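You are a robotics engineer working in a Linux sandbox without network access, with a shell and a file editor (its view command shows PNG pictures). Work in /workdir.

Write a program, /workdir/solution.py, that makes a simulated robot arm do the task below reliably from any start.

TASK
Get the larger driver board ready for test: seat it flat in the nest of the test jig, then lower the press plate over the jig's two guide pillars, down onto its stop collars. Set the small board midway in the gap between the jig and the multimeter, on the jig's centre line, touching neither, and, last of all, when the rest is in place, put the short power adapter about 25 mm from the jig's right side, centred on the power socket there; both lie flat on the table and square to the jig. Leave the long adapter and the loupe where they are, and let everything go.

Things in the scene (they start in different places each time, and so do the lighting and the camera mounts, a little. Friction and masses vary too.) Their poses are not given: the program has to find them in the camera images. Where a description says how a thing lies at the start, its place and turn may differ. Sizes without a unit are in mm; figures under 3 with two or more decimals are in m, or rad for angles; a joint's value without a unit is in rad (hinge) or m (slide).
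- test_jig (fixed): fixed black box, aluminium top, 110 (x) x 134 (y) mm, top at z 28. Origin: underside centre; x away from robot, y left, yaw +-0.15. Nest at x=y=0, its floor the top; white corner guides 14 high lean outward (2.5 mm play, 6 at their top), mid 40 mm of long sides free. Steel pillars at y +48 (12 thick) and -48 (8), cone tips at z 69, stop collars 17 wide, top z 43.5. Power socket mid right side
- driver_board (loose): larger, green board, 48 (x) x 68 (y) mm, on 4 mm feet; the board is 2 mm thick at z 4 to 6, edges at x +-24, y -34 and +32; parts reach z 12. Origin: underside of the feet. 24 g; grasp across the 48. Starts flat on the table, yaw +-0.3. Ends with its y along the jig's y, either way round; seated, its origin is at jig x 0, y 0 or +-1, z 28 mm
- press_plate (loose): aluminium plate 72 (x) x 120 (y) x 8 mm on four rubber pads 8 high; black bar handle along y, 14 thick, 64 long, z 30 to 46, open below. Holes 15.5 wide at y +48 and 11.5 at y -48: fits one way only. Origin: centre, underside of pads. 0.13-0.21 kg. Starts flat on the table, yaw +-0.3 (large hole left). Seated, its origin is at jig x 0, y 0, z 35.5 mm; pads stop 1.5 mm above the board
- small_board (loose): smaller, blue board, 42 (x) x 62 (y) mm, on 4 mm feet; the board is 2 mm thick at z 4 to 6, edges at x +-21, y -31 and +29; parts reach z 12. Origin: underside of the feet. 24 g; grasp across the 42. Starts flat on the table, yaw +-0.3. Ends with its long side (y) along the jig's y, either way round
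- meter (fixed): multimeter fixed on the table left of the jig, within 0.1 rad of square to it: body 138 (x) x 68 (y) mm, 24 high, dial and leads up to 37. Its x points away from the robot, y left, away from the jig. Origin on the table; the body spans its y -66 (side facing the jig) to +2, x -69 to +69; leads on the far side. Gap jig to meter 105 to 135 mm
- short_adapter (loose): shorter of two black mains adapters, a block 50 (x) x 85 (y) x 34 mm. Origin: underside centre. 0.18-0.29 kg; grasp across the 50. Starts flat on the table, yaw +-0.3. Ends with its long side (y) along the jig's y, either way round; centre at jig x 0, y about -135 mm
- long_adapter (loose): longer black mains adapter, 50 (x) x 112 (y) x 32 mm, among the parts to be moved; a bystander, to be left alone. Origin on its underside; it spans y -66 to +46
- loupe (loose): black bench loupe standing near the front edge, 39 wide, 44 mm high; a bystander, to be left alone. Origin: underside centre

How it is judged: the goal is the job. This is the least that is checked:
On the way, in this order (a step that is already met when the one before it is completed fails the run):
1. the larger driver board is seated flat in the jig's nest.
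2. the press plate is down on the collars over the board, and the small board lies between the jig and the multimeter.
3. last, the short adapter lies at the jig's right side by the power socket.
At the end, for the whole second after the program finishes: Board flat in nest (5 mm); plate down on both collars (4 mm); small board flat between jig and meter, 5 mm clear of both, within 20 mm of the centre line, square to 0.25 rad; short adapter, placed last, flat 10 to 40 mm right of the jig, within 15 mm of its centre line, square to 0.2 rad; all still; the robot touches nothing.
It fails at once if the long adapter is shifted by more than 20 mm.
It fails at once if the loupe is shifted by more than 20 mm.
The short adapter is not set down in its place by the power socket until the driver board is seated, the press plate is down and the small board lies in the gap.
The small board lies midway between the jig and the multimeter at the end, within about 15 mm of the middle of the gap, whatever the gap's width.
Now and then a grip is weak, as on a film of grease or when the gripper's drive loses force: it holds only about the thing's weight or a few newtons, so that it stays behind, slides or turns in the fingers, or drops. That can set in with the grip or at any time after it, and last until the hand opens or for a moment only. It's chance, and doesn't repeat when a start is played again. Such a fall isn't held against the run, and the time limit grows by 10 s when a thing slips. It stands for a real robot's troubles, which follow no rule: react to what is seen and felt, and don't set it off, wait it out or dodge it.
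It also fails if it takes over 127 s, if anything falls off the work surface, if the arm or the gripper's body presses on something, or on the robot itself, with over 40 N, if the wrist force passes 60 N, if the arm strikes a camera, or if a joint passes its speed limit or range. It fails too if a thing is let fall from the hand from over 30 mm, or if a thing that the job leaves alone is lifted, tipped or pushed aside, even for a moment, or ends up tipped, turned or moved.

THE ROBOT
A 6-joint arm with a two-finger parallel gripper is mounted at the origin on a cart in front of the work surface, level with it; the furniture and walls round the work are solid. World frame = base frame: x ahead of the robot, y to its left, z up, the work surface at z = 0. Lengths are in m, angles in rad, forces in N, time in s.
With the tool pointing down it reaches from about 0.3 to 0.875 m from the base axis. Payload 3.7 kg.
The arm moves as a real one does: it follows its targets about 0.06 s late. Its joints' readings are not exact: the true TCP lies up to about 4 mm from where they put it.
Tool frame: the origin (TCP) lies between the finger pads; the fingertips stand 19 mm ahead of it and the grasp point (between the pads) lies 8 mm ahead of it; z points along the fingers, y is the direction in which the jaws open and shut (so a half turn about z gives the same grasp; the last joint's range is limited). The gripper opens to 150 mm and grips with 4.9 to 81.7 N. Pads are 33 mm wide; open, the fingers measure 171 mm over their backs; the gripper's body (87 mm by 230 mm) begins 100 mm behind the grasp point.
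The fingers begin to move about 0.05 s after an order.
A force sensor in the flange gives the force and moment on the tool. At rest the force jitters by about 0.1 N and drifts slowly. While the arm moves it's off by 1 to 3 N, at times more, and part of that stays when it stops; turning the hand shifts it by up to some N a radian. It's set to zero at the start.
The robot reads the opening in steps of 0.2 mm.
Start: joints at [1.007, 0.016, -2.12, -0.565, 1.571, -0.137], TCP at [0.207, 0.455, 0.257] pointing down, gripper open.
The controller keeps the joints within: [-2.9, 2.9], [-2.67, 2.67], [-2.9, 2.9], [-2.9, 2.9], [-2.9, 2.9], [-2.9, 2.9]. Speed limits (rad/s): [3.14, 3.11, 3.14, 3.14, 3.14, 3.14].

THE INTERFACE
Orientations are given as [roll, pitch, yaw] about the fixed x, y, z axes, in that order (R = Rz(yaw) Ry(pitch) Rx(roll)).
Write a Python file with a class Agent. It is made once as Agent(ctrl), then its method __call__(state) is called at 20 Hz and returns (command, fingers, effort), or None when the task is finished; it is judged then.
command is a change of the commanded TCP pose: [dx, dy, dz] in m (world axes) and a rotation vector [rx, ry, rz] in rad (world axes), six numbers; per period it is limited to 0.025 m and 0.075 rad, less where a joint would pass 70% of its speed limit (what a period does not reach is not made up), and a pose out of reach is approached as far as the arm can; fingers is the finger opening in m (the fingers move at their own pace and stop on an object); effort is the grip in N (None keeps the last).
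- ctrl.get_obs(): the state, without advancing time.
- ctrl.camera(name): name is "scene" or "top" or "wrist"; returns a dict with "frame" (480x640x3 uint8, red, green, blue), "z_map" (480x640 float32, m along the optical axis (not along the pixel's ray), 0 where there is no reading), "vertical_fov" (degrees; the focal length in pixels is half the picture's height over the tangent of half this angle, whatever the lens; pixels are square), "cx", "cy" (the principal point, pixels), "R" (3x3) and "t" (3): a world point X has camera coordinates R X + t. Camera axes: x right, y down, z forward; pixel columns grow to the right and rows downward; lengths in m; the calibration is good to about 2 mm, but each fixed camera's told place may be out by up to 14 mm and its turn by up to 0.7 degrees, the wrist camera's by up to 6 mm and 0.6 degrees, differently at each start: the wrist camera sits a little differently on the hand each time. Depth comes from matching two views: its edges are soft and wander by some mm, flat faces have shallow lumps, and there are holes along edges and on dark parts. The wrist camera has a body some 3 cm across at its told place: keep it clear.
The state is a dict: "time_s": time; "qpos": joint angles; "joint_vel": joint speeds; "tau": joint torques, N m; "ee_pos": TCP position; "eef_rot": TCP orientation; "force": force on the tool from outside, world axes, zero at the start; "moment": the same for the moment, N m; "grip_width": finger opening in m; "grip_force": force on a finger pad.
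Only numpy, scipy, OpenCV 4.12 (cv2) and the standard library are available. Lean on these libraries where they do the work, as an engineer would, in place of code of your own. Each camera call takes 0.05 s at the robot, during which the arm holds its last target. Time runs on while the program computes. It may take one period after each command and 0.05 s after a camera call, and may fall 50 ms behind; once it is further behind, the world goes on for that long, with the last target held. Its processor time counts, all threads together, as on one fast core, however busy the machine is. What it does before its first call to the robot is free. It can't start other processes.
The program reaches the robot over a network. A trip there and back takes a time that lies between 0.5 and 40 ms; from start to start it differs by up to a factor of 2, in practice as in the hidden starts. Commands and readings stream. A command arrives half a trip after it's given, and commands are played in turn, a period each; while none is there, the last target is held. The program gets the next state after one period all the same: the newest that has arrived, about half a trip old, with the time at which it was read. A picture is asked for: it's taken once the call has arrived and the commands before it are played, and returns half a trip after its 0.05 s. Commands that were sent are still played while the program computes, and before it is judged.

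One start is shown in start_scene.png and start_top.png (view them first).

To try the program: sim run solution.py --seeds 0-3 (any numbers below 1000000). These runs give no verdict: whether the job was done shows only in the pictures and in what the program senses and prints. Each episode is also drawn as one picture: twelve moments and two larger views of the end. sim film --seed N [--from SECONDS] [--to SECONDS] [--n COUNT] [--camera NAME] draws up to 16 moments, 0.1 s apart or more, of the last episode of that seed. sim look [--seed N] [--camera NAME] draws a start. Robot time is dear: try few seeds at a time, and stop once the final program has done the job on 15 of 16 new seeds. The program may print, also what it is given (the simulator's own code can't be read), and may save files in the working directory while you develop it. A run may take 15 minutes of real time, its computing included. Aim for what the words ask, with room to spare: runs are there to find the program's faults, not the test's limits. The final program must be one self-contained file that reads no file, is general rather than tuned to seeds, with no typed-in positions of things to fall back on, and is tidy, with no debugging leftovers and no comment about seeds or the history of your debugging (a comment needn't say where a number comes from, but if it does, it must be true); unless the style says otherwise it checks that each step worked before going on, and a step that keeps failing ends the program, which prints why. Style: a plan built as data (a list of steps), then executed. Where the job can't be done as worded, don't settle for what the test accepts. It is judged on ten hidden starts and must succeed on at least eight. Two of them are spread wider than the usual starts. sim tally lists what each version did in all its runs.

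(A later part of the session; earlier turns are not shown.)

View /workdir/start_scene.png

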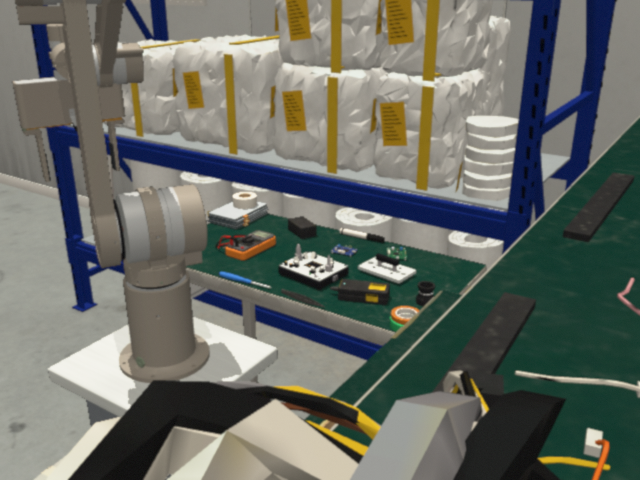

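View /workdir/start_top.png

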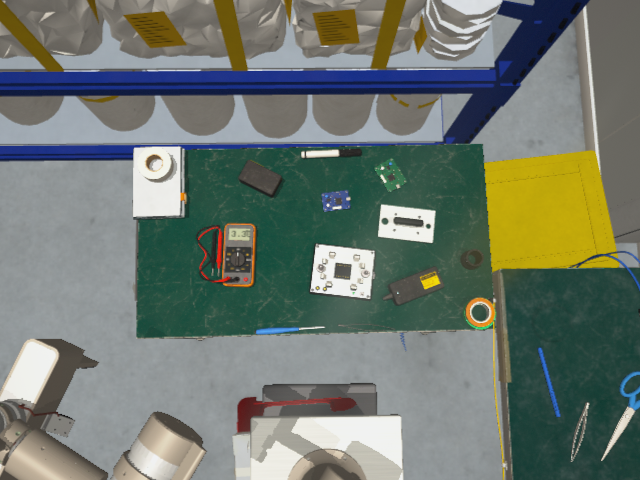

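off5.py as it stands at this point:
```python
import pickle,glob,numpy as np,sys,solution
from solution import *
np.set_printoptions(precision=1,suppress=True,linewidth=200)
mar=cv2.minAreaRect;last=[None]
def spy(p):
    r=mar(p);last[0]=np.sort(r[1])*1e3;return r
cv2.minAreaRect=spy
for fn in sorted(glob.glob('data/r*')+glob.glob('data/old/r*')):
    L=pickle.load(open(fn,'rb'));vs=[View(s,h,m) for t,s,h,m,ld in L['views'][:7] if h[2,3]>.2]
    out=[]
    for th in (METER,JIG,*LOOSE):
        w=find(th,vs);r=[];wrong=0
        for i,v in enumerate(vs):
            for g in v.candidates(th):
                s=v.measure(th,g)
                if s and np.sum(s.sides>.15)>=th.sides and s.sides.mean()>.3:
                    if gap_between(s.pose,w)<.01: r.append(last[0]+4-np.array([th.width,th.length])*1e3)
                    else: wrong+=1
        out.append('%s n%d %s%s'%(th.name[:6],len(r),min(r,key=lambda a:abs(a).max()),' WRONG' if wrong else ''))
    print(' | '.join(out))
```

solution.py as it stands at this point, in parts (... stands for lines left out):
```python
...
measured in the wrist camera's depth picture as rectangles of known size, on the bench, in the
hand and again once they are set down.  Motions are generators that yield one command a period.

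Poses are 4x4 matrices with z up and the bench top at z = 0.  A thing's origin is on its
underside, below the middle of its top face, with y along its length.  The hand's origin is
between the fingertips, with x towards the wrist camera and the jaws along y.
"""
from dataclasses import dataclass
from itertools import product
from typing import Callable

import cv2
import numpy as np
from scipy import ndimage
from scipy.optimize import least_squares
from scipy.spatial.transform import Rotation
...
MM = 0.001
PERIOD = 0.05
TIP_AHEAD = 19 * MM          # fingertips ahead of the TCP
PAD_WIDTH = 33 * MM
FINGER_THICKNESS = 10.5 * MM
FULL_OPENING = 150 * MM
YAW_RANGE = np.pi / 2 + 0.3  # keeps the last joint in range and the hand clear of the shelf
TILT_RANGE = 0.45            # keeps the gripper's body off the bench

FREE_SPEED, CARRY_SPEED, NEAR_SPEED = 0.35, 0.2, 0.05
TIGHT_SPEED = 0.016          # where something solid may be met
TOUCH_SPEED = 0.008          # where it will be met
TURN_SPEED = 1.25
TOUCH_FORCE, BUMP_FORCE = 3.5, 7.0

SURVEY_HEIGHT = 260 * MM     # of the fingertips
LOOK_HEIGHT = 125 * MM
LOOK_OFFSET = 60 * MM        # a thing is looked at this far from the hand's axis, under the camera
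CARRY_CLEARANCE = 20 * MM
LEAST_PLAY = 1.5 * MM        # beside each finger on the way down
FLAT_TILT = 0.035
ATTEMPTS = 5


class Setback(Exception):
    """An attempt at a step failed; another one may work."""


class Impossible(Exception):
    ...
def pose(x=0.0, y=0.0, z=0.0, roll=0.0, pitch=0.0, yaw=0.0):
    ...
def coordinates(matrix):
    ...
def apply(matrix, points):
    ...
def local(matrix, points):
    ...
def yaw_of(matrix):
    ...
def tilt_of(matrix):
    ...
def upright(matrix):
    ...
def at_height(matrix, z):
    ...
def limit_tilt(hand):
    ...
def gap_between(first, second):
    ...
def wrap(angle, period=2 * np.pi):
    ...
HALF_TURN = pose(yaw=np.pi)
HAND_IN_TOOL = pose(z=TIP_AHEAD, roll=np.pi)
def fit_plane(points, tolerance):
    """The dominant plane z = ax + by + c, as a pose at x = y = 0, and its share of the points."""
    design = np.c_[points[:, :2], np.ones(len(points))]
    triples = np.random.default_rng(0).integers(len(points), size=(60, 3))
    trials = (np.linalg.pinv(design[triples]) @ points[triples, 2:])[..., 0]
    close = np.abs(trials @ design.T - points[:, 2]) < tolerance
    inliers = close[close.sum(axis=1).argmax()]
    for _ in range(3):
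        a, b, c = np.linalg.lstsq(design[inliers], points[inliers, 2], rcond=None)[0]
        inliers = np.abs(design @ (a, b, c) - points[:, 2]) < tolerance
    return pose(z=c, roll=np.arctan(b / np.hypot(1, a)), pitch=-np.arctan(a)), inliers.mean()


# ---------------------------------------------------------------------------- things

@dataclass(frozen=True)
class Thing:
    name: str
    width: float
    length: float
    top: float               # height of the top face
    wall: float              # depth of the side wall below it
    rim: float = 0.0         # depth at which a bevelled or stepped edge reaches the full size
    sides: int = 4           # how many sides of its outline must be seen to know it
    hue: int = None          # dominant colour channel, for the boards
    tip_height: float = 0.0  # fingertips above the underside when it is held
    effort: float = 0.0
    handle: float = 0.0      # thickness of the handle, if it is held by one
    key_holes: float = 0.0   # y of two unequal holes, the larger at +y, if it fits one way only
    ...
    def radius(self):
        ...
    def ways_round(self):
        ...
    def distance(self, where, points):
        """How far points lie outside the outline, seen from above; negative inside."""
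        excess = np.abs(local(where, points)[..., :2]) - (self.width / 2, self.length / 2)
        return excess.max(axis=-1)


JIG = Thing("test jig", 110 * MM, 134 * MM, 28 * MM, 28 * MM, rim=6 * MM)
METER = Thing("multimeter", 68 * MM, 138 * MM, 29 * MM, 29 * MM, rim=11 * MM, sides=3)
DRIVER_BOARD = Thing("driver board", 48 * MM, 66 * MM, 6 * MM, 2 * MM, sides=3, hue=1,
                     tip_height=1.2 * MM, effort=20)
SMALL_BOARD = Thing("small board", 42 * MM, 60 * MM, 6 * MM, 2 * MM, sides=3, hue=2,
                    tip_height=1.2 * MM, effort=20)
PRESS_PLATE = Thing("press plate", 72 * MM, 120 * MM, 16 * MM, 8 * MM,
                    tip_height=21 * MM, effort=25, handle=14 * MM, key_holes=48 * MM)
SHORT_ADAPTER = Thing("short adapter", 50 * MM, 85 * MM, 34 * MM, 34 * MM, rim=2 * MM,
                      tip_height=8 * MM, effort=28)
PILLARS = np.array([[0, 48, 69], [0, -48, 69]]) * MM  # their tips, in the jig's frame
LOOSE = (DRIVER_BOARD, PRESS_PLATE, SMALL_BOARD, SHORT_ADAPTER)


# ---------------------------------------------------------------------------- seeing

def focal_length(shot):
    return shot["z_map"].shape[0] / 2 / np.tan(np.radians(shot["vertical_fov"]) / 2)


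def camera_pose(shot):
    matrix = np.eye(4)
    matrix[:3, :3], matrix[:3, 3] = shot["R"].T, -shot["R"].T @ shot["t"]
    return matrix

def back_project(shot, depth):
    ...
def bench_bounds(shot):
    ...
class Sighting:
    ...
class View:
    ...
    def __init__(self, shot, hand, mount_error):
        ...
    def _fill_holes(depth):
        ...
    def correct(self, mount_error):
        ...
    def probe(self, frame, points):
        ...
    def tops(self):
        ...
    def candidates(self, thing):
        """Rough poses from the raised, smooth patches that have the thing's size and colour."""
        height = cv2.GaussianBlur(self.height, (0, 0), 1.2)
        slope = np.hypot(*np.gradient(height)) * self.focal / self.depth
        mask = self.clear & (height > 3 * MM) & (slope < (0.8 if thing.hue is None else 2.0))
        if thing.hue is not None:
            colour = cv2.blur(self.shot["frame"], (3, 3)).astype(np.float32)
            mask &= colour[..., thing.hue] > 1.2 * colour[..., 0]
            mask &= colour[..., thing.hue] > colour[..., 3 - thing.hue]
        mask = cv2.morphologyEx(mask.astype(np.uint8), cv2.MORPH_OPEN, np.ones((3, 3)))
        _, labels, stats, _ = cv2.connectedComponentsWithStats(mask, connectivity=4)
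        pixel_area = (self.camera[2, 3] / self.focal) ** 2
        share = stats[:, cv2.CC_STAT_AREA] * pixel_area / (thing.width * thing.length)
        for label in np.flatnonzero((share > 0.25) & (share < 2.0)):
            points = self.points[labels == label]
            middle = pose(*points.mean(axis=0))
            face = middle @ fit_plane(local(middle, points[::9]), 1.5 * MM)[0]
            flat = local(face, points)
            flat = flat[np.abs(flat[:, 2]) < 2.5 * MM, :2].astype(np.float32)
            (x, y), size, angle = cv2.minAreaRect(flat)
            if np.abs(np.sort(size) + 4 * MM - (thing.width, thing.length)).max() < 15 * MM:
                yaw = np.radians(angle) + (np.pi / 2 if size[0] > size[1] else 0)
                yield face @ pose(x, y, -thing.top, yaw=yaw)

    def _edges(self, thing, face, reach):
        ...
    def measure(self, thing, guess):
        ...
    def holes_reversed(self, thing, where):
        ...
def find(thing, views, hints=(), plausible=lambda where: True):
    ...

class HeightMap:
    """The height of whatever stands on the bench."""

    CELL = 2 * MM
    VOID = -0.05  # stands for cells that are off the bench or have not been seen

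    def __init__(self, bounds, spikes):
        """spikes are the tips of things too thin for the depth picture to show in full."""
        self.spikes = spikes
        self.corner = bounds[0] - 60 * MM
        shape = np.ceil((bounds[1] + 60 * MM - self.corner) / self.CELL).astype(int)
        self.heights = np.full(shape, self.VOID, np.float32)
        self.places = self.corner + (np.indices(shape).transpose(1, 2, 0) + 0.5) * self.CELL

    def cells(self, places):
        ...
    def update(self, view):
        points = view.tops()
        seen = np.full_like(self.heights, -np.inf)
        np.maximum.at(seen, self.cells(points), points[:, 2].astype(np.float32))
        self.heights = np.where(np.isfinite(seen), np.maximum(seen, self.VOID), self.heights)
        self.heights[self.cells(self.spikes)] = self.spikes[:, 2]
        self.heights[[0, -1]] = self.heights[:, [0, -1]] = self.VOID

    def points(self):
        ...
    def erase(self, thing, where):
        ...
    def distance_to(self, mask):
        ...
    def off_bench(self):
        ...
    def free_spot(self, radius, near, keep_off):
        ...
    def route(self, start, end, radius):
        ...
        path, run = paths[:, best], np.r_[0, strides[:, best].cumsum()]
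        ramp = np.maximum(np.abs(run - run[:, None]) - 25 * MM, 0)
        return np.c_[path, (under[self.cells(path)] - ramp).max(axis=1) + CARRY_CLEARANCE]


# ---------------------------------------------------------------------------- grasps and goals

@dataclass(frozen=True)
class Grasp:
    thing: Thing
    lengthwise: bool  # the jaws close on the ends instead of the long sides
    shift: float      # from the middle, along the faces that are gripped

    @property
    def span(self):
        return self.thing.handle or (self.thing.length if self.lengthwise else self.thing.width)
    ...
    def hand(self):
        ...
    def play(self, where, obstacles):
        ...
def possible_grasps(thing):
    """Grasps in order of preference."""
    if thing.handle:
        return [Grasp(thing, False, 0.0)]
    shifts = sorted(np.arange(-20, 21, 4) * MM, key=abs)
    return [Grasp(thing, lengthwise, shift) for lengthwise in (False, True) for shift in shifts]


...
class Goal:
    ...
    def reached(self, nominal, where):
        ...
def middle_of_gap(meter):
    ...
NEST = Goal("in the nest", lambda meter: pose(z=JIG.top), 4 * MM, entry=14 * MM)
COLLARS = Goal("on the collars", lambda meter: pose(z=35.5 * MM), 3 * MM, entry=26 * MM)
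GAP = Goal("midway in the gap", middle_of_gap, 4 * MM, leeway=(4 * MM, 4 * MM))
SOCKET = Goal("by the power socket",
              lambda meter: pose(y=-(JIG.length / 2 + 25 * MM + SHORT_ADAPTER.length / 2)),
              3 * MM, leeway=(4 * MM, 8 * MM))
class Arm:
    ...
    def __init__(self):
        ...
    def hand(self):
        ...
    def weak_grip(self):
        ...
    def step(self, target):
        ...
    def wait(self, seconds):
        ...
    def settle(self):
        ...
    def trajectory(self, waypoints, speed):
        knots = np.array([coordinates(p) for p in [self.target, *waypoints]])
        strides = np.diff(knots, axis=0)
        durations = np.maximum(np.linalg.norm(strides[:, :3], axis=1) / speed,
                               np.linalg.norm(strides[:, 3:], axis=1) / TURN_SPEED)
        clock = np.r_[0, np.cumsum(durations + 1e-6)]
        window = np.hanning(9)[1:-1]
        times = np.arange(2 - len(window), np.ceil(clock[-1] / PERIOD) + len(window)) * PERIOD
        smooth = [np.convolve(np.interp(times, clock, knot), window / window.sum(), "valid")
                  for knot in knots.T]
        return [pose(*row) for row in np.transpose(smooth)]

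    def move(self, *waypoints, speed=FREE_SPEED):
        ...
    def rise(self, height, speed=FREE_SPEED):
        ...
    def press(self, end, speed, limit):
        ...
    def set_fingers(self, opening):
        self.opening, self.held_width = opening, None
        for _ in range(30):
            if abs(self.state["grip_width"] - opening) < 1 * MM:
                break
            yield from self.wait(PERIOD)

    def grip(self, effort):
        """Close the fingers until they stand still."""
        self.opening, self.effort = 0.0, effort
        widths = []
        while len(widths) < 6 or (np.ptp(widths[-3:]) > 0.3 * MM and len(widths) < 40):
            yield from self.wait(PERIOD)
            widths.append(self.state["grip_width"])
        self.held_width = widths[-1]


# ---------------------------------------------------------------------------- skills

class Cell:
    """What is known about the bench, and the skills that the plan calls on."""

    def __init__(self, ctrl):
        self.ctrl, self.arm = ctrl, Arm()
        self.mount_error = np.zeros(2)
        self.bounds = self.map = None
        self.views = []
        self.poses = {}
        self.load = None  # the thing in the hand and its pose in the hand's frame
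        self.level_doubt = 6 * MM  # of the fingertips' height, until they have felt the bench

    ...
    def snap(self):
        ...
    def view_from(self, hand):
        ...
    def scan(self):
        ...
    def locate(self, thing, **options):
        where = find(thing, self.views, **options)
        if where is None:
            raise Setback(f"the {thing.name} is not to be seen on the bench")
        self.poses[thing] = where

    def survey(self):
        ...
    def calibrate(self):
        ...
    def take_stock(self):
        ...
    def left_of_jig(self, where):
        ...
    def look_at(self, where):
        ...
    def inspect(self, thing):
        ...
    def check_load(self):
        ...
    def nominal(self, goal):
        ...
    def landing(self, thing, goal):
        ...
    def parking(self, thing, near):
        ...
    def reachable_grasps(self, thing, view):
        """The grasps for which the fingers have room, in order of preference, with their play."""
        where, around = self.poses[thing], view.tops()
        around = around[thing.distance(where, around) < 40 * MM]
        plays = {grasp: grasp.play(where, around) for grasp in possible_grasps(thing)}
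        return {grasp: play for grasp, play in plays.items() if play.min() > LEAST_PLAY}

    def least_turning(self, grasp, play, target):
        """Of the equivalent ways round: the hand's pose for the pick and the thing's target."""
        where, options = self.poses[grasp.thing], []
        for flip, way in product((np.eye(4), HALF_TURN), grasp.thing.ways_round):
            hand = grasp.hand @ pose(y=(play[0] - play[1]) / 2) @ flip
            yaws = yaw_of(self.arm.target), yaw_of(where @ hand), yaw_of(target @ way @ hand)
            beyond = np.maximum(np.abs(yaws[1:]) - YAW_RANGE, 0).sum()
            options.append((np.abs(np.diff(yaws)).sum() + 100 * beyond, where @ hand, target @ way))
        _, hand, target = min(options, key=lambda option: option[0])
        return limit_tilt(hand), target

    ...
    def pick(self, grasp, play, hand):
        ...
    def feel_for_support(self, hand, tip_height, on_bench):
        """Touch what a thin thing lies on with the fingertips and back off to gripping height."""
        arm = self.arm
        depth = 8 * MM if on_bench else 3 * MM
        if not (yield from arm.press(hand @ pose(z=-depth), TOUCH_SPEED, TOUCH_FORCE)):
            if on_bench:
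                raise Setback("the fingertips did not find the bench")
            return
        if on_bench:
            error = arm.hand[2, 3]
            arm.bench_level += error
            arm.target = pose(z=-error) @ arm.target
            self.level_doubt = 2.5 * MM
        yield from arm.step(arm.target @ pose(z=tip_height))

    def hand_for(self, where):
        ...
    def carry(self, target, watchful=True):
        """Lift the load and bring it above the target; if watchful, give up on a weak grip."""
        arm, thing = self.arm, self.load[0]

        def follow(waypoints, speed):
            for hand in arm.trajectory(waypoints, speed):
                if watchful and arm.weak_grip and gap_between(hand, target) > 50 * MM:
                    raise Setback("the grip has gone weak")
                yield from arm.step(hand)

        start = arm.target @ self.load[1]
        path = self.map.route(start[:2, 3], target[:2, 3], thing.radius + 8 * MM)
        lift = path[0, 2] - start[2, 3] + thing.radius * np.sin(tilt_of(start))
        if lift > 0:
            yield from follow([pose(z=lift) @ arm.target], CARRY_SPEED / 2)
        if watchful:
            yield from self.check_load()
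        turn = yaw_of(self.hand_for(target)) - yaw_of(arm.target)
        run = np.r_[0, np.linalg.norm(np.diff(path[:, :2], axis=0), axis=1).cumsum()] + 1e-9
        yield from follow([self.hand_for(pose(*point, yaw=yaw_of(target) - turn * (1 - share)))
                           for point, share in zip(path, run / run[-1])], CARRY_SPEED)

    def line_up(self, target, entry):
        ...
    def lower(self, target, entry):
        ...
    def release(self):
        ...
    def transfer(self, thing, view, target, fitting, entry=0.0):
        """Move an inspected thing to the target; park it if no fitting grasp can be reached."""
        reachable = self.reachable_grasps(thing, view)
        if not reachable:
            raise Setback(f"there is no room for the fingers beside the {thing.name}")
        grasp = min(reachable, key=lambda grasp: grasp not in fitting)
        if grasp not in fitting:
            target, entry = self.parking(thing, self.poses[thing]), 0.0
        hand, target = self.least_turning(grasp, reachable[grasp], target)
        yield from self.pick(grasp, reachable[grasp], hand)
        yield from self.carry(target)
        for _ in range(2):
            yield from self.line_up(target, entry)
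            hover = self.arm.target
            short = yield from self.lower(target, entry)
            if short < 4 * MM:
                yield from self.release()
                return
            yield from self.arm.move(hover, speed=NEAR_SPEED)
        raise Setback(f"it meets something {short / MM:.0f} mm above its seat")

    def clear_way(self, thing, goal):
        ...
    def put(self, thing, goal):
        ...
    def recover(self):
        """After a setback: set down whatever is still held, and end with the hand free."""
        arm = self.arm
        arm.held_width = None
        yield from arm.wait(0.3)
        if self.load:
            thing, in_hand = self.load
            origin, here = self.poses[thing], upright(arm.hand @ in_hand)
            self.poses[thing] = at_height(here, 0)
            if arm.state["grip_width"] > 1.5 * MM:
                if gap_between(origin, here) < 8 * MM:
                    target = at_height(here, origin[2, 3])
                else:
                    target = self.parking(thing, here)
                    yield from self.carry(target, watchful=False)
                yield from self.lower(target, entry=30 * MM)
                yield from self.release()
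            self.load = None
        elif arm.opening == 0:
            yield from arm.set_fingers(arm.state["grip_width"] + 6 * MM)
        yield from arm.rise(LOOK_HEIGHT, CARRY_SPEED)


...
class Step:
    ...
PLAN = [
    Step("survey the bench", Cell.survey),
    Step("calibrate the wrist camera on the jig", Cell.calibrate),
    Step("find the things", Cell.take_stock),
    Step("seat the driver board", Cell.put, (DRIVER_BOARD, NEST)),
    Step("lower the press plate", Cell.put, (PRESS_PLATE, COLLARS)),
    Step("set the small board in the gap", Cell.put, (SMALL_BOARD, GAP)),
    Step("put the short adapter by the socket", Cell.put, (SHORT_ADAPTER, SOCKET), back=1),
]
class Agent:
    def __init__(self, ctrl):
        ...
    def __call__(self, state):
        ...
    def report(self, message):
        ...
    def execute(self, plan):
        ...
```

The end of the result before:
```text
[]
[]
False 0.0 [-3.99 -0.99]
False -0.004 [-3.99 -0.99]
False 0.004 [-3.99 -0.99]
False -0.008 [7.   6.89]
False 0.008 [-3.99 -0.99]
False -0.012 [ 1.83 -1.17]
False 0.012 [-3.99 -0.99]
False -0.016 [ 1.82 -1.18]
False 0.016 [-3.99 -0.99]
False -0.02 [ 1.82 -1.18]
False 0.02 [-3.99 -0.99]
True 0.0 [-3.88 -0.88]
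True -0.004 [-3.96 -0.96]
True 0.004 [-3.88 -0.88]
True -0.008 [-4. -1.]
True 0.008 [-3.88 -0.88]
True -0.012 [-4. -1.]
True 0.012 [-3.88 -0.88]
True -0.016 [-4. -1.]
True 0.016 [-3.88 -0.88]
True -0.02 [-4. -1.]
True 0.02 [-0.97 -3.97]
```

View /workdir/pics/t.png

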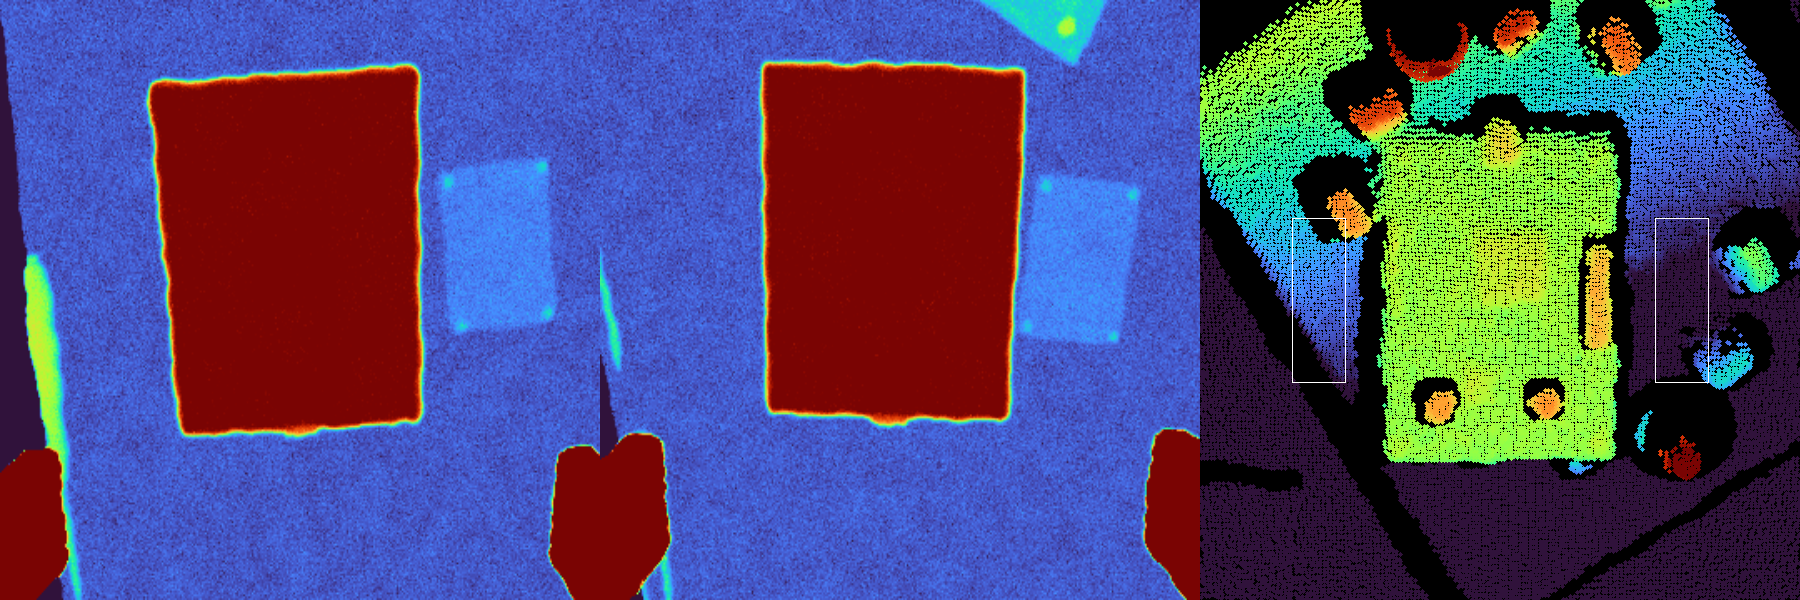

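```bash
cd /workdir; mv data/r*.pkl data/old/; python3 - <<'E'
s=open('solution.py').read()
def rep(a,b):
    global s
    assert s.count(a)==1,(s.count(a),a)
    s=s.replace(a,b)
def block(a,b,new):
    global s
    i=s.index(a);j=s.index(b,i);s=s[:i]+new+s[j:]
rep('from dataclasses import','from contextlib import suppress\nfrom dataclasses import')
rep('ATTEMPTS = 5','ATTEMPTS = 6')
rep('''    effort: float = 0.0
''','''    effort: float = 0.0
    off_centre: float = 0.0  # how far from its middle it may be held
''')
s=s.replace('tip_height=1.2 * MM, effort=20)','tip_height=1.2 * MM, effort=20, off_centre=28 * MM)')
rep('effort=28)','effort=28, off_centre=20 * MM)')
block('PILLARS =','LOOSE =','')
rep('''SMALL_BOARD, SHORT_ADAPTER)

''','''SMALL_BOARD, SHORT_ADAPTER)

# Points round the jig's two pillars, which are too slender for the depth picture to show in full.
PILLARS = MM * np.array([(radius * np.cos(angle), y + radius * np.sin(angle), z)
                         for y, radius in ((48, 6), (-48, 4)) for z in range(29, 70, 4)
                         for angle in np.linspace(0, 2 * np.pi, 12, endpoint=False)])

''')
rep('''    def __init__(self, bounds, spikes):
        """spikes are the tips of things too thin for the depth picture to show in full."""
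        self.spikes = spikes
''','''    def __init__(self, bounds, pillars):
        self.pillars = pillars
''')
rep('''        points = view.tops()
        seen''','''        points = np.vstack([view.tops(), self.pillars])
        seen''')
rep('''        self.heights[self.cells(self.spikes)] = self.spikes[:, 2]
''','')
block('    if thing.handle:\n        return [Grasp','\n\n@dataclass(frozen=True)\nclass Goal','''    count = round(thing.off_centre / (4 * MM))
    shifts = sorted(np.arange(-count, count + 1) * 4 * MM, key=abs)
    axes = (False,) if thing.handle else (False, True)
    return [Grasp(thing, lengthwise, shift) for lengthwise in axes for shift in shifts]
''')
block('    def grip(self, effort)','\n\n# ---------------------------------------------------------------------------- skills','''    def wait_for_fingers(self):
        widths = []
        while len(widths) < 6 or (np.ptp(widths[-3:]) > 0.3 * MM and len(widths) < 40):
            yield from self.wait(PERIOD)
            widths.append(self.state["grip_width"])

    def grip(self, effort):
        self.opening, self.effort = 0.0, effort
        yield from self.wait_for_fingers()
        self.held_width = self.state["grip_width"]
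''')
rep('''        self.level_doubt = 6''','''        self.failed_grasps = []
        self.level_doubt = 6''')
block('''        """The grasps for which''','    def least_turning','''        """The grasps for which the fingers have room, in order of preference, with their play."""
        where, around = self.poses[thing], np.vstack([view.tops(), self.map.pillars])
        distance = thing.distance(where, around)
        around = around[(distance > 2.5 * MM) & (distance < 40 * MM)]
        if tilt_of(where) > FLAT_TILT:
            # A leaning hand can also meet the sides below what is seen from above.
            around = np.vstack([around - (0, 0, depth * MM) for depth in range(0, 30, 6)])
        grasps = sorted(possible_grasps(thing), key=self.failed_grasps.count)
        plays = {grasp: grasp.play(where, around) for grasp in grasps}
        return {grasp: play for grasp, play in plays.items() if play.min() > LEAST_PLAY}

''')
rep('''        grasp = min(reachable, key=lambda grasp: grasp not in fitting)
''','''        grasp = min(reachable, key=lambda g: self.failed_grasps.count(g) + 1.5 * (g not in fitting))
''')
rep('''        grasps = sorted(possible_grasps(thing), key=self.failed_grasps.count)
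        plays = {grasp: grasp.play(where, around) for grasp in grasps}
''','''        plays = {grasp: grasp.play(where, around) for grasp in possible_grasps(thing)}
''')
rep('''        yield from self.pick(grasp, reachable[grasp], hand)
''','''        try:
            yield from self.pick(grasp, reachable[grasp], hand)
        except Setback:
            self.failed_grasps.append(grasp)
            raise
''')
rep('''        if watchful:
            yield from self.check_load()
''','''        if watchful:
            gripped_at = self.load[1][2, 3]
            yield from self.check_load()
            if self.load[1][2, 3] < gripped_at - 5 * MM:
                raise Setback("it is sliding out of the fingers")
''')
block('        yield from arm.wait(0.3)\n        if self.load:','        elif arm.opening == 0','''        yield from arm.wait_for_fingers()
        if self.load and arm.state["grip_width"] > 1.5 * MM:
            with suppress(Setback):
                yield from self.check_load()
            thing, in_hand = self.load
            origin, here = self.poses[thing], upright(arm.hand @ in_hand)
            if gap_between(origin, here) < 8 * MM or here[2, 3] < 3 * MM:
                target = at_height(here, min(origin[2, 3], here[2, 3]))
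            else:
                target = self.parking(thing, here)
                yield from self.carry(target, watchful=False)
            yield from self.lower(target, entry=30 * MM)
            yield from self.release()
        elif self.load:
            thing, in_hand = self.load
            self.poses[thing] = at_height(upright(arm.hand @ in_hand), 0)
            self.load = None
''')
rep('is not to be seen on the bench','is nowhere to be seen lying face up')
open('solution.py','w').write(s)
E
(cat solution.py tail.py inject.py; echo "DROPS={'driver board':(.045,.06),'press plate':(.06,.11)}") > dev.py; sim run dev.py --seeds 5,7,8 | grep -v -E "  load"
```

```text
seed 5: ran (93.89 s, 1.1 s of it while the program computed)
  peaks (forces smoothed over 0.04 s; joint_speed as a share of its limit): {'wrist_N': 15.21, 'joint_speed': 0.5}
  printed:
       5.6 s  survey the bench: done
      10.1 s  calibrate the wrist camera on the jig: done
      10.1 s  find the things: done
      13.5   inspect driver board [574.61 110.73  -0.17   0.     0.   158.47] in jig [118.71 166.96  -0.17   0.     0.   162.66] [1.   1.   0.83 1.  ]
      17.8   picked False 0.0 [7. 7.] level 0.002188425407072595 w 0.047522999999999996 19.998731911182404 [-0.16  0.   -0.86 -0.01  0.03 90.  ] mount [-4.48  1.62]
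      19.8   INJECT drop driver board at 57 mm, z 87
      20.2 s  seat the driver board: it slipped in the fingers
      22.3   inspect driver board [438.48 -37.16  35.69  -6.23 -12.69 156.76] in jig [ -6.27   9.52  35.69  -6.23 -12.69 160.95] [1.   0.97 0.83 0.77]
      28.5   picked False 0.0 [2.25 5.25] level 0.002188425407072595 w 0.047306 19.993981016439193 [-0.02  0.   -1.54  0.    0.06 90.02] mount [-4.48  1.62]
      34.5   lowered -0.4
      36.7   inspect driver board [445.07 -47.61  27.79   0.     0.   176.2 ] in jig [   1.07   -0.42   27.79    0.      0.   -179.64] [1.   0.7  0.47 1.  ]
      36.7 s  seat the driver board: done
      39.1   inspect press plate [ 584.11  -39.96    0.06    0.      0.   -129.68] in jig [ 139.18   17.36    0.06    0.      0.   -125.5 ] [1. 1. 1. 1.]
      42.3   picked False 0.0 [7. 7.] level 0.002188425407072595 w 0.013888 24.996359646320343 [ -0.     0.   -20.35   0.04   0.01 -90.01] mount [-4.48  1.62]
      44.6   INJECT drop press plate at 65 mm, z 87
      45.0 s  lower the press plate: it slipped in the fingers
      53.9   inspect press plate [561.3  -43.61   0.07   0.     0.   -20.41] in jig [116.7   12.06   0.07   0.     0.   -16.22] [1. 1. 1. 1.]
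      57.1   picked False 0.0 [7. 7.] level 0.002188425407072595 w 0.013888 25.000092387199402 [ -0.34   0.   -20.46   0.01  -0.03 -90.04] mount [-4.48  1.62]
      63.5   lowered 0.0
      65.8   inspect press plate [444.29 -47.3   35.54   0.     0.    -4.04] in jig [ 0.27 -0.17 35.54  0.    0.    0.15] [1. 1. 1. 1.]
      65.8 s  lower the press plate: done
      67.2   inspect small board [ 396.87 -209.79   -0.08    0.      0.    118.54] in jig [ -35.16 -165.68   -0.08    0.      0.    122.73] [1.   1.   1.   0.77]
      71.4   picked False 0.0 [7. 7.] level 0.0016944058279501004 w 0.041447 19.920127220615854 [ 0.06  0.   -1.33 -0.05  0.09 89.98] mount [-4.48  1.62]
      77.9   lowered -0.3
      80.2   inspect small board [453.9   78.83  -0.14   0.     0.   176.16] in jig [   0.65  126.32   -0.14    0.      0.   -179.68] [1.   1.   1.   0.83]
      80.2 s  set the small board in the gap: done
      82.3   inspect short adapter [ 656.94 -171.16    0.01    0.      0.     66.27] in jig [ 221.4  -108.17    0.01    0.      0.     70.46] [1. 1. 1. 1.]
      85.7   picked False 0.0 [7. 7.] level 0.0016944058279501004 w 0.049909999999999996 27.964867651462555 [-0.01  0.   -7.51 -0.02  0.   89.99] mount [-4.48  1.62]
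      90.1   lowered -0.0
      92.4   inspect short adapter [ 433.57 -182.      0.      0.      0.     -4.29] in jig [  -0.58 -135.29    0.      0.      0.     -0.1 ] [1. 1. 1. 1.]
      92.4 s  put the short adapter by the socket: done
      92.4 s  the job is done
    data/r23468977.pkl
seed 7: ran (115.97 s, 1.52 s of it while the program computed)
  peaks (forces smoothed over 0.04 s; joint_speed as a share of its limit): {'wrist_N': 20.54, 'joint_speed': 0.7}
  printed:
       5.6 s  survey the bench: done
      10.3 s  calibrate the wrist camera on the jig: done
      10.3 s  find the things: the press plate is nowhere to be seen lying face up
      18.3 s  find the things: done
      19.9   inspect driver board [586.81 -87.52  -0.23   0.     0.   162.7 ] in jig [141.78 -37.07  -0.23   0.     0.   167.43] [1.  1.  0.8 1. ]
      24.2   picked False 0.0 [7. 7.] level 0.002260226010568786 w 0.047522999999999996 19.994816780090332 [-0.31  0.   -1.06 -0.    0.05 89.98] mount [ 1.3  -1.08]
      25.9   INJECT drop driver board at 57 mm, z 80
      26.3 s  seat the driver board: it slipped in the fingers
      28.4   inspect driver board [467.11 -40.78  34.78  -0.13  18.51 175.38] in jig [  18.63   -0.38   34.78   -0.13   18.51 -179.91] [0.7 1.  0.8 1. ]
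      35.9   picked True -0.024 [7. 7.] level 0.002260226010568786 w 0.06509999999999999 19.999578030692646 [ -22.92    0.      2.71    0.01    0.16 -179.98] mount [ 1.3  -1.08]
      41.1   FORCE JUMP [-12.63   1.88  18.52]
      41.1   lowered 1.7
      44.3   inspect driver board [558.19 -52.29  -0.25   0.     0.   174.96] in jig [110.34  -4.33  -0.25   0.     0.   179.7 ] [1.   1.   0.83 1.  ]
      48.2   FORCE JUMP [-12.59   1.6   16.14]
      48.6   picked False 0.0 [7. 7.] level 0.0021480450791463088 w 0.047522999999999996 20.000140964984894 [-0.42  0.   -1.07  0.02  0.07 89.98] mount [ 1.3  -1.08]
      54.5   lowered -0.3
      56.8   inspect driver board [448.   -39.1   27.81   0.     0.   174.46] in jig [ -0.57  -0.28  27.81   0.     0.   179.2 ] [0.7  0.93 0.47 0.97]
      56.8 s  seat the driver board: done
      58.5   inspect press plate [ 539.29 -216.82    0.07    0.      0.     92.87] in jig [ 105.09 -169.86    0.07    0.      0.     97.61] [1. 1. 1. 1.]
      61.7   picked False 0.0 [7. 7.] level 0.0021480450791463088 w 0.013888 24.998395442962646 [ -0.05   0.   -20.39  -0.03   0.02  90.01] mount [ 1.3  -1.08]
      61.8 s  lower the press plate: the grip has gone weak
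      63.2   lowered -3.1
      65.8   inspect press plate [ 539.25 -216.58    0.05    0.      0.     93.2 ] in jig [ 105.03 -169.62    0.05    0.      0.     97.94] [1. 1. 1. 1.]
      69.1   picked False 0.0 [7. 7.] level 0.0021480450791463088 w 0.013888 24.990748465061188 [  0.1    0.   -20.28  -0.05   0.02  90.02] mount [ 1.3  -1.08]
      71.3   INJECT drop press plate at 85 mm, z 88
      71.7 s  lower the press plate: it slipped in the fingers
      74.5   inspect press plate [552.8  -64.54   0.04   0.     0.   -14.03] in jig [105.99 -16.99   0.04   0.     0.    -9.3 ] [1. 1. 1. 1.]
      77.7   picked False 0.0 [7. 7.] level 0.0021480450791463088 w 0.013888 24.9920716881752 [ -0.35   0.   -20.08  -0.01  -0.1   90.05] mount [ 1.3  -1.08]
      84.2   lowered -0.0
      86.6   inspect press plate [448.38 -38.43  35.58   0.     0.    -4.88] in jig [-0.24  0.42 35.58  0.    0.   -0.14] [1. 1. 1. 1.]
      86.6 s  lower the press plate: done
      88.6   inspect small board [ 582.06 -324.66   -0.21    0.      0.     93.76] in jig [ 156.62 -273.8    -0.21    0.      0.     98.5 ] [1.   1.   0.77 1.  ]
      92.7   picked False 0.0 [7. 7.] level 0.0025088585445788084 w 0.041447 19.99810427427292 [ 0.01  0.   -1.15 -0.03  0.01 90.03] mount [ 1.3  -1.08]
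      99.1   lowered -0.3
     101.4   inspect small board [459.66  91.9   -0.16   0.     0.   174.93] in jig [  0.24 131.23  -0.16   0.     0.   179.66] [1.  1.  0.8 1. ]
     101.4 s  set the small board in the gap: done
     102.8   inspect short adapter [671.39 169.67  -0.04   0.     0.     7.75] in jig [204.83 226.22  -0.04   0.     0.    12.49] [1. 1. 1. 1.]
     106.1   picked False 0.0 [7. 7.] level 0.0025088585445788084 w 0.049909999999999996 27.97789603471756 [ -0.21   0.    -7.62   0.01  -0.02 -90.03] mount [ 1.3  -1.08]
     112.2   lowered -0.0
     114.5   inspect short adapter [ 437.84 -172.14   -0.      0.      0.     -4.7 ] in jig [   0.3  -133.7    -0.      0.      0.      0.03] [1. 1. 1. 1.]
     114.5 s  put the short adapter by the socket: done
     114.5 s  the job is done
    data/r23491963.pkl
seed 8: ran (99.63 s, 1.0 s of it while the program computed)
  peaks (forces smoothed over 0.04 s; joint_speed as a share of its limit): {'wrist_N': 21.72, 'joint_speed': 0.7}
  printed:
       5.6 s  survey the bench: done
      10.4 s  calibrate the wrist camera on the jig: done
      10.4 s  find the things: done
      12.3   inspect driver board [616.76  99.68  -0.12   0.     0.    61.88] in jig [168.91  73.26  -0.12   0.     0.    57.52] [1.   1.   1.   0.83]
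      16.6   picked False 0.0 [7. 7.] level 0.002393109077300389 w 0.047522999999999996 20.000137388706207 [ 0.19  0.   -0.82 -0.05 -0.02 90.01] mount [ 1.81 -0.93]
      18.5   INJECT drop driver board at 51 mm, z 82
      18.9 s  seat the driver board: it slipped in the fingers
      21.0   inspect driver board [472.63  16.36  35.48   0.26 -20.33   9.12] in jig [ 18.87   1.16  35.48   0.26 -20.33   4.75] [1.   0.47 1.   0.83]
      28.6   picked True 0.028 [7. 7.] level 0.002393109077300389 w 0.06509999999999999 19.999923199914065 [-27.22   0.     2.43   0.26  -0.15   0.  ] mount [ 1.81 -0.93]
      33.8   FORCE JUMP [-14.59  -1.81  21.04]
      33.9   lowered 2.4
      37.1   inspect driver board [563.55  31.22  -0.18   0.     0.     8.55] in jig [110.65   9.05  -0.18   0.     0.     4.18] [1.  1.  1.  0.8]
      41.3   picked False 0.0 [7. 7.] level 0.002208856873413906 w 0.047522999999999996 20.000157952308655 [-0.21  0.   -1.15 -0.02 -0.08 90.02] mount [ 1.81 -0.93]
      47.2   lowered -0.1
      49.4   inspect driver board [452.87  14.06  27.81   0.     0.     4.4 ] in jig [-1.01  0.37 27.81  0.    0.    0.03] [1.   0.7  0.57 0.8 ]
      49.4 s  seat the driver board: done
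      51.0   inspect press plate [ 625.21 -152.43    0.11    0.      0.     78.81] in jig [ 158.15 -178.76    0.11    0.      0.     74.44] [1. 1. 1. 1.]
      54.2   picked False 0.0 [7. 7.] level 0.002208856873413906 w 0.013888 24.983400106430054 [  0.02   0.   -20.42  -0.03   0.    90.03] mount [ 1.81 -0.93]
      56.5   INJECT drop press plate at 84 mm, z 89
      56.9 s  lower the press plate: it slipped in the fingers
      59.6   inspect press plate [553.51   5.85   0.13   0.     0.    10.5 ] in jig [ 98.71 -15.48   0.13   0.     0.     6.14] [1. 1. 1. 1.]
      62.9   picked False 0.0 [7. 7.] level 0.002208856873413906 w 0.013888 24.97834861278534 [ -0.2    0.   -20.22  -0.03  -0.06  90.04] mount [ 1.81 -0.93]
      69.3   lowered 0.2
      71.7   inspect press plate [453.21  13.56  35.66   0.     0.     4.52] in jig [-0.72 -0.16 35.66  0.    0.    0.16] [1. 1. 1. 1.]
      71.7 s  lower the press plate: done
      74.5   inspect small board [593.73 -66.43  -0.06   0.     0.   164.19] in jig [133.3  -90.61  -0.06   0.     0.   159.83] [1.   1.   0.77 1.  ]
      78.6   picked False 0.0 [7. 7.] level 0.0022874094087496077 w 0.041447 19.984737038612366 [-0.14  0.   -0.97 -0.01  0.04 90.  ] mount [ 1.81 -0.93]
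      83.4   lowered -0.3
      85.8   inspect small board [ 445.21  140.78   -0.15    0.      0.   -176.03] in jig [  1.   127.3   -0.15   0.     0.   179.63] [1.   1.   0.77 1.  ]
      85.8 s  set the small board in the gap: done
      88.5   inspect short adapter [ 486.13 -280.54    0.07    0.      0.     26.25] in jig [   9.72 -295.91    0.07    0.      0.     21.88] [1. 1. 1. 1.]
      91.9   picked False 0.0 [7. 7.] level 0.0022874094087496077 w 0.050127 27.846779823303223 [ 0.06  0.   -7.3  -0.04 -0.02 90.  ] mount [ 1.81 -0.93]
      95.9   lowered 0.1
      98.2   inspect short adapter [ 463.82 -120.73    0.07    0.      0.      4.19] in jig [  -0.36 -134.86    0.07    0.      0.     -0.17] [1. 1. 1. 1.]
      98.2 s  put the short adapter by the socket: done
      98.2 s  the job is done
    data/r23474333.pkl
seed 5 drawn, picture: /workdir/pics/film_24_5.png
seed 7 drawn, picture: /workdir/pics/film_24_7.png
seed 8 drawn, picture: /workdir/pics/film_24_8.png
3 run
```

```bash
cd /workdir; cat > off7.py <<'E'
import pickle,glob,numpy as np,sys
from solution import *
np.set_printoptions(precision=2,suppress=True,linewidth=200)
L=pickle.load(open('data/r23491963.pkl','rb'));vs=[View(s,h,m) for t,s,h,m,ld in L['views'][:7] if h[2,3]>.2]
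mar=cv2.minAreaRect
def spy(p):
    r=mar(p);print('   rect',np.sort(r[1])*1e3);return r
cv2.minAreaRect=spy
ims=[]
for i,v in enumerate(vs[2:]):
    print(i,v.camera[:3,3])
    for g in v.candidates(PRESS_PLATE):
        s=v.measure(PRESS_PLATE,g);print(s and (coordinates(s.pose)*1e3,s.sides))
    height = cv2.GaussianBlur(v.height, (0, 0), 1.2)
    slope = np.hypot(*np.gradient(height)) * v.focal / v.depth
    m=v.clear&(height>.003)&(slope<.8)
    ims.append(np.vstack([v.shot['frame'][...,::-1],np.dstack([m*255]*3).astype('u1')]))
cv2.imwrite('pics/t.png',np.hstack(ims))
for st,tg,op in L['ticks']:
    if abs(st['joint_vel']).max()>1.9: print(st['time_s'],st['joint_vel'])
E
python3 off7.py
```

View /workdir/pics/t.png

```text
0 [0.54 0.04 0.46]
   rect [ 43.78 104.55]
   rect [100.85 124.3 ]
   rect [45.21 66.05]
   rect [ 67.93 117.32]
(array([ 538.82, -218.78,    0.04,    0.  ,    0.  , 1636.91]), array([0.93, 0.03, 0.93, 1.  ]))
1 [ 0.54 -0.1   0.46]
   rect [101.79 128.14]
   rect [46.33 64.62]
   rect [ 34.64 114.58]
2 [ 0.54 -0.23  0.46]
   rect [ 29.24 112.85]
   rect [ 29.34 115.16]
   rect [ 59.93 145.89]
   rect [122.4  123.51]
37.4417 [ 0.09 -0.74  0.67  2.16 -0.15  0.05]
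37.4917 [ 0.1  -0.69  0.78  2.18 -0.15  0.06]
37.5417 [ 0.1  -0.54  0.87  2.18 -0.15  0.07]
37.5917 [ 0.1  -0.35  0.94  2.09 -0.15  0.08]
```

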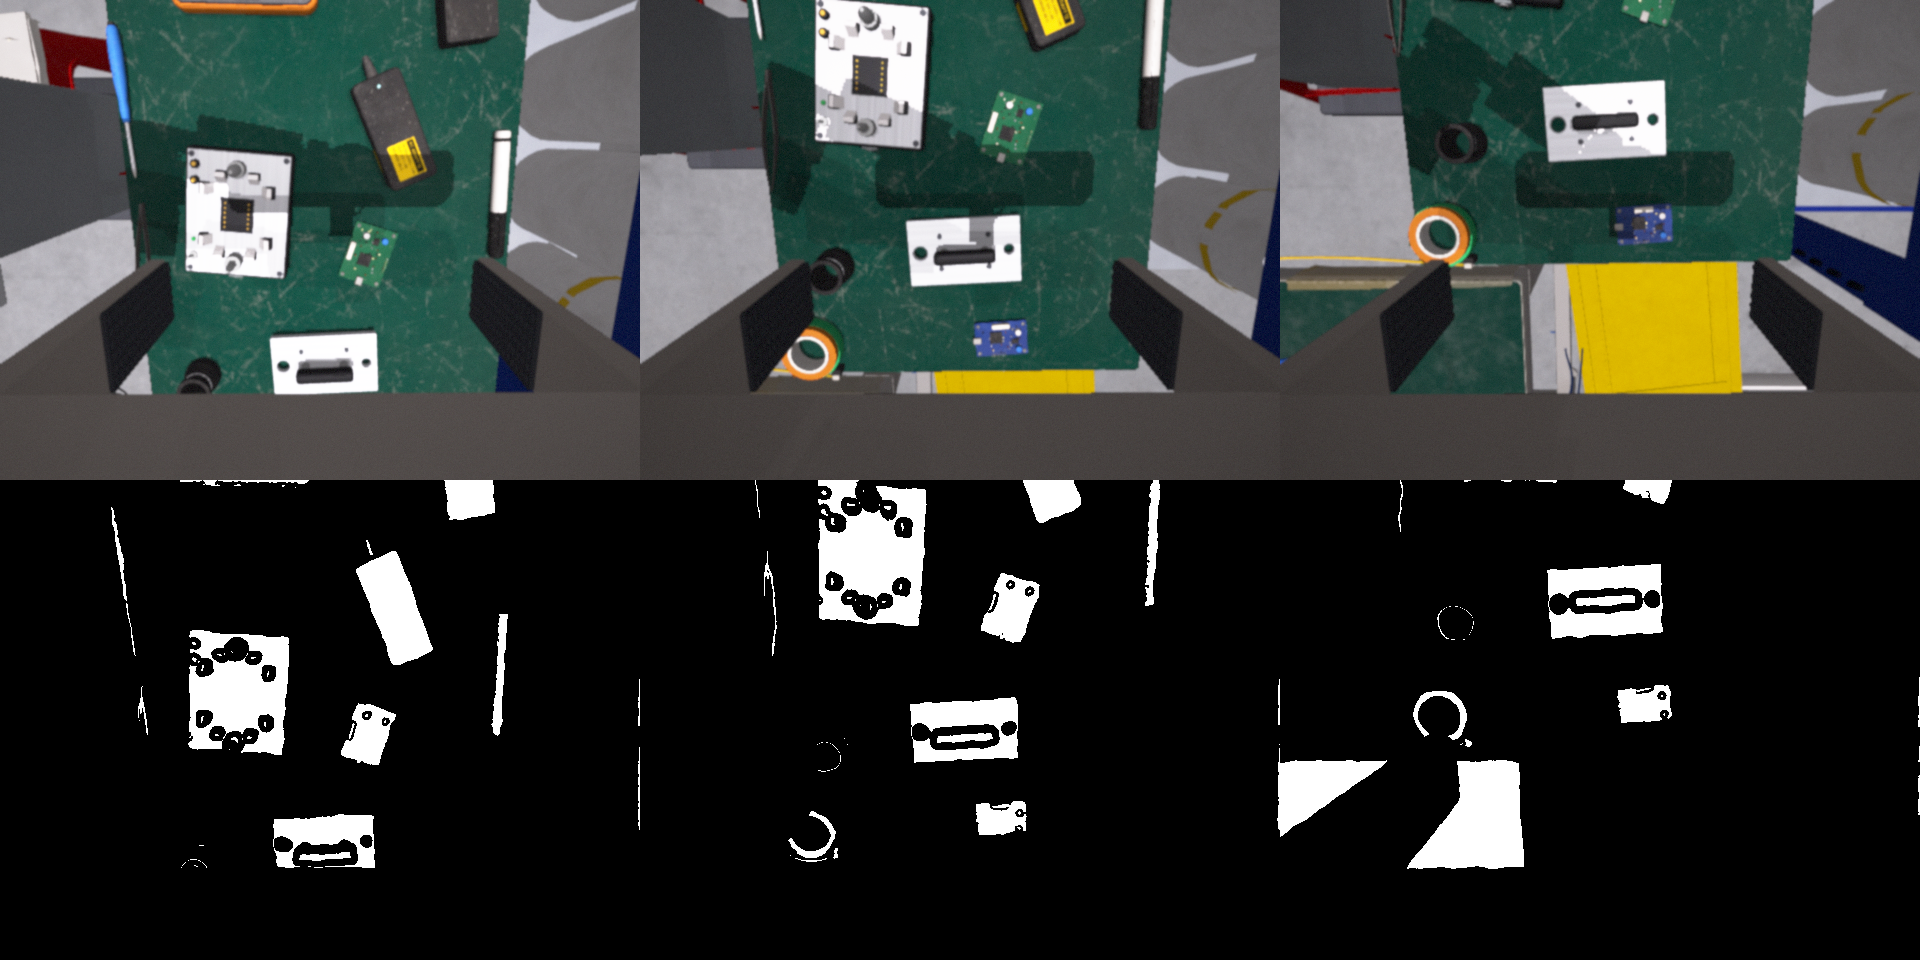

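```bash
cd /workdir; mv data/r*.pkl data/old/; python3 - <<'E'
s=open('solution.py').read()
def rep(a,b):
    global s
    assert s.count(a)==1,(s.count(a),a)
    s=s.replace(a,b)
rep('(share > 0.25)','(share > 0.2)')
rep('''            points = self.points[labels == label]
''','''            patch = labels == label
            points = self.points[patch]
''')
rep('''            flat = local(face, points)
            flat = flat[np.abs(flat[:, 2]) < 2.5 * MM, :2].astype(np.float32)
''','''            # A handle or holes may cut a face in pieces: join those in one plane over small gaps.
            level = (mask > 0) & (np.abs((self.points - face[:3, 3]) @ face[:3, 2]) < 2.5 * MM)
            _, groups = cv2.connectedComponents(cv2.dilate(level.astype(np.uint8), np.ones((9, 9))))
            level &= groups == np.bincount(groups[patch & level], minlength=1).argmax()
            if not level.any():
                continue
            flat = local(face, self.points[level])[:, :2].astype(np.float32)
''')
rep('TURN_SPEED = 1.25\n','TURN_SPEED, TILT_SPEED = 1.25, 0.5\n')
rep('''        durations = np.maximum(np.linalg.norm(strides[:, :3], axis=1) / speed,
                               np.linalg.norm(strides[:, 3:], axis=1) / TURN_SPEED)
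''','''        durations = np.max([np.linalg.norm(strides[:, :3], axis=1) / speed,
                            np.linalg.norm(strides[:, 3:5], axis=1) / TILT_SPEED,
                            np.abs(strides[:, 5]) / TURN_SPEED], axis=0)
''')
rep('8 * MM if on_bench else 3 * MM','8 * MM if on_bench else 2.5 * MM')
open('solution.py','w').write(s)
E
time python3 off5.py
```

```text
multim n1 [-5.6 -9. ] | test j n3 [-4.6 -4.4] | driver n2 [4.9 5.1] | press  n3 [ 0.5 -0.1] | small  n3 [4.  5.3] | short  n3 [-1.9 -2.5]
multim n1 [-6.  -8.5] | test j n2 [-5.1 -5.3] | driver n3 [4.5 4.1] | press  n3 [-0.3 -0.4] | small  n2 [3.2 4.7] | short  n2 [-2.3 -3.5]
multim n2 [-5.7 -7.2] | test j n2 [-5.2 -5. ] | driver n3 [4.9 5.2] | press  n3 [ 0.7 -0.5] | small  n3 [4.  5.8] | short  n3 [-0.8 -2.6]
multim n2 [-5.6 -6.5] | test j n2 [-4.8 -3.1] | driver n3 [4.8 5.1] | press  n3 [ 0. -0.] | small  n2 [3.8 3.9] | short  n2 [-1.3 -1.8]
multim n2 [-5.8 -5.9] | test j n2 [-4.3 -4.9] | driver n3 [4.5 4.7] | press  n3 [0.1 0.2] | small  n2 [3. 5.] | short  n2 [-2.6 -3.7]
multim n1 [-5.5 -7.4] | test j n3 [-4.8 -4.1] | driver n3 [4.  4.7] | press  n2 [ 0.3 -0. ] | small  n3 [4.6 4.8] | short  n2 [-1.7 -1.9]
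multim n2 [-6.7 -6.9] | test j n3 [-4.8 -4. ] | driver n3 [5.1 4.5] | press  n3 [0.2 0.3] | small  n3 [4.1 4. ] | short  n3 [-2.7 -2.7]
multim n1 [-6.5 -8.1] | test j n2 [-4.3 -4.8] | driver n3 [4.3 4. ] | press  n2 [ 0.4 -0.9] | small  n3 [5.1 5.9] | short  n2 [-2.6 -3.4]
multim n1 [-5.6 -7.9] | test j n2 [-4.8 -5.1] | driver n2 [4.  5.7] | press  n3 [0.6 0.6] | small  n2 [5.1 4.2] | short  n3 [-1.2 -1.5]
multim n1 [-5.7 -6.7] | test j n2 [-4.8 -5.4] | driver n2 [4.8 5.4] | press  n4 [-0.2  0.1] | small  n3 [5.7 3.5] | short  n2 [-0.7 -1.8]
multim n2 [-5.4 -6.6] | test j n3 [-3.9 -2.6] | driver n3 [4.3 5.8] | press  n2 [ 0.  -1.1] | small  n3 [3.5 4.9] | short  n2 [-1.2 -2.9]
multim n1 [-5.6 -7.6] | test j n2 [-5.4 -5.1] | driver n2 [5.2 5.3] | press  n3 [0.5 0.5] | small  n3 [5.1 4.4] | short  n3 [-0.9 -0.9]
multim n2 [-6.2 -6.5] | test j n2 [-5.2 -5. ] | driver n3 [4.8 4. ] | press  n3 [0.3 0.4] | small  n3 [4.8 4.9] | short  n3 [-0.1 -0.9]
multim n2 [-6.4 -7.5] | test j n2 [-5.2 -4.2] | driver n3 [4.7 4.5] | press  n2 [1.1 0.2] | small  n3 [3.8 5.2] | short  n2 [-2.3 -3. ]
multim n2 [-5.3 -7.8] | test j n2 [-4.  -4.8] | driver n3 [4.5 5.3] | press  n2 [ 0.5 -0.7] | small  n2 [4.7 5.6] | short  n2 [-2.1 -2.5]
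multim n1 [-5.7 -6.7] | test j n2 [-4.6 -4.2] | driver n3 [5.2 4.1] | press  n2 [-0.3  0.7] | small  n2 [5.6 5. ] | short  n3 [-1.4 -1.5]
multim n2 [-6.2 -6.5] | test j n2 [-5.2 -5. ] | driver n3 [4.8 4. ] | press  n3 [0.3 0.4] | small  n3 [4.8 4.9] | short  n3 [-0.1 -0.9]
multim n2 [-5.9 -7. ] | test j n2 [-4.9 -5.1] | driver n3 [4.4 4.1] | press  n3 [0.2 0. ] | small  n3 [3.9 5.3] | short  n2 [-3.1 -2.1]
multim n2 [-6.3 -8.3] | test j n3 [-3.6 -3.4] | driver n3 [5.8 5.7] | press  n4 [-0.3 -0.9] | small  n2 [4.8 4.4] | short  n2 [-2.1 -3.4]

real	0m47.427s
user	0m47.351s
sys	0m0.498s
```

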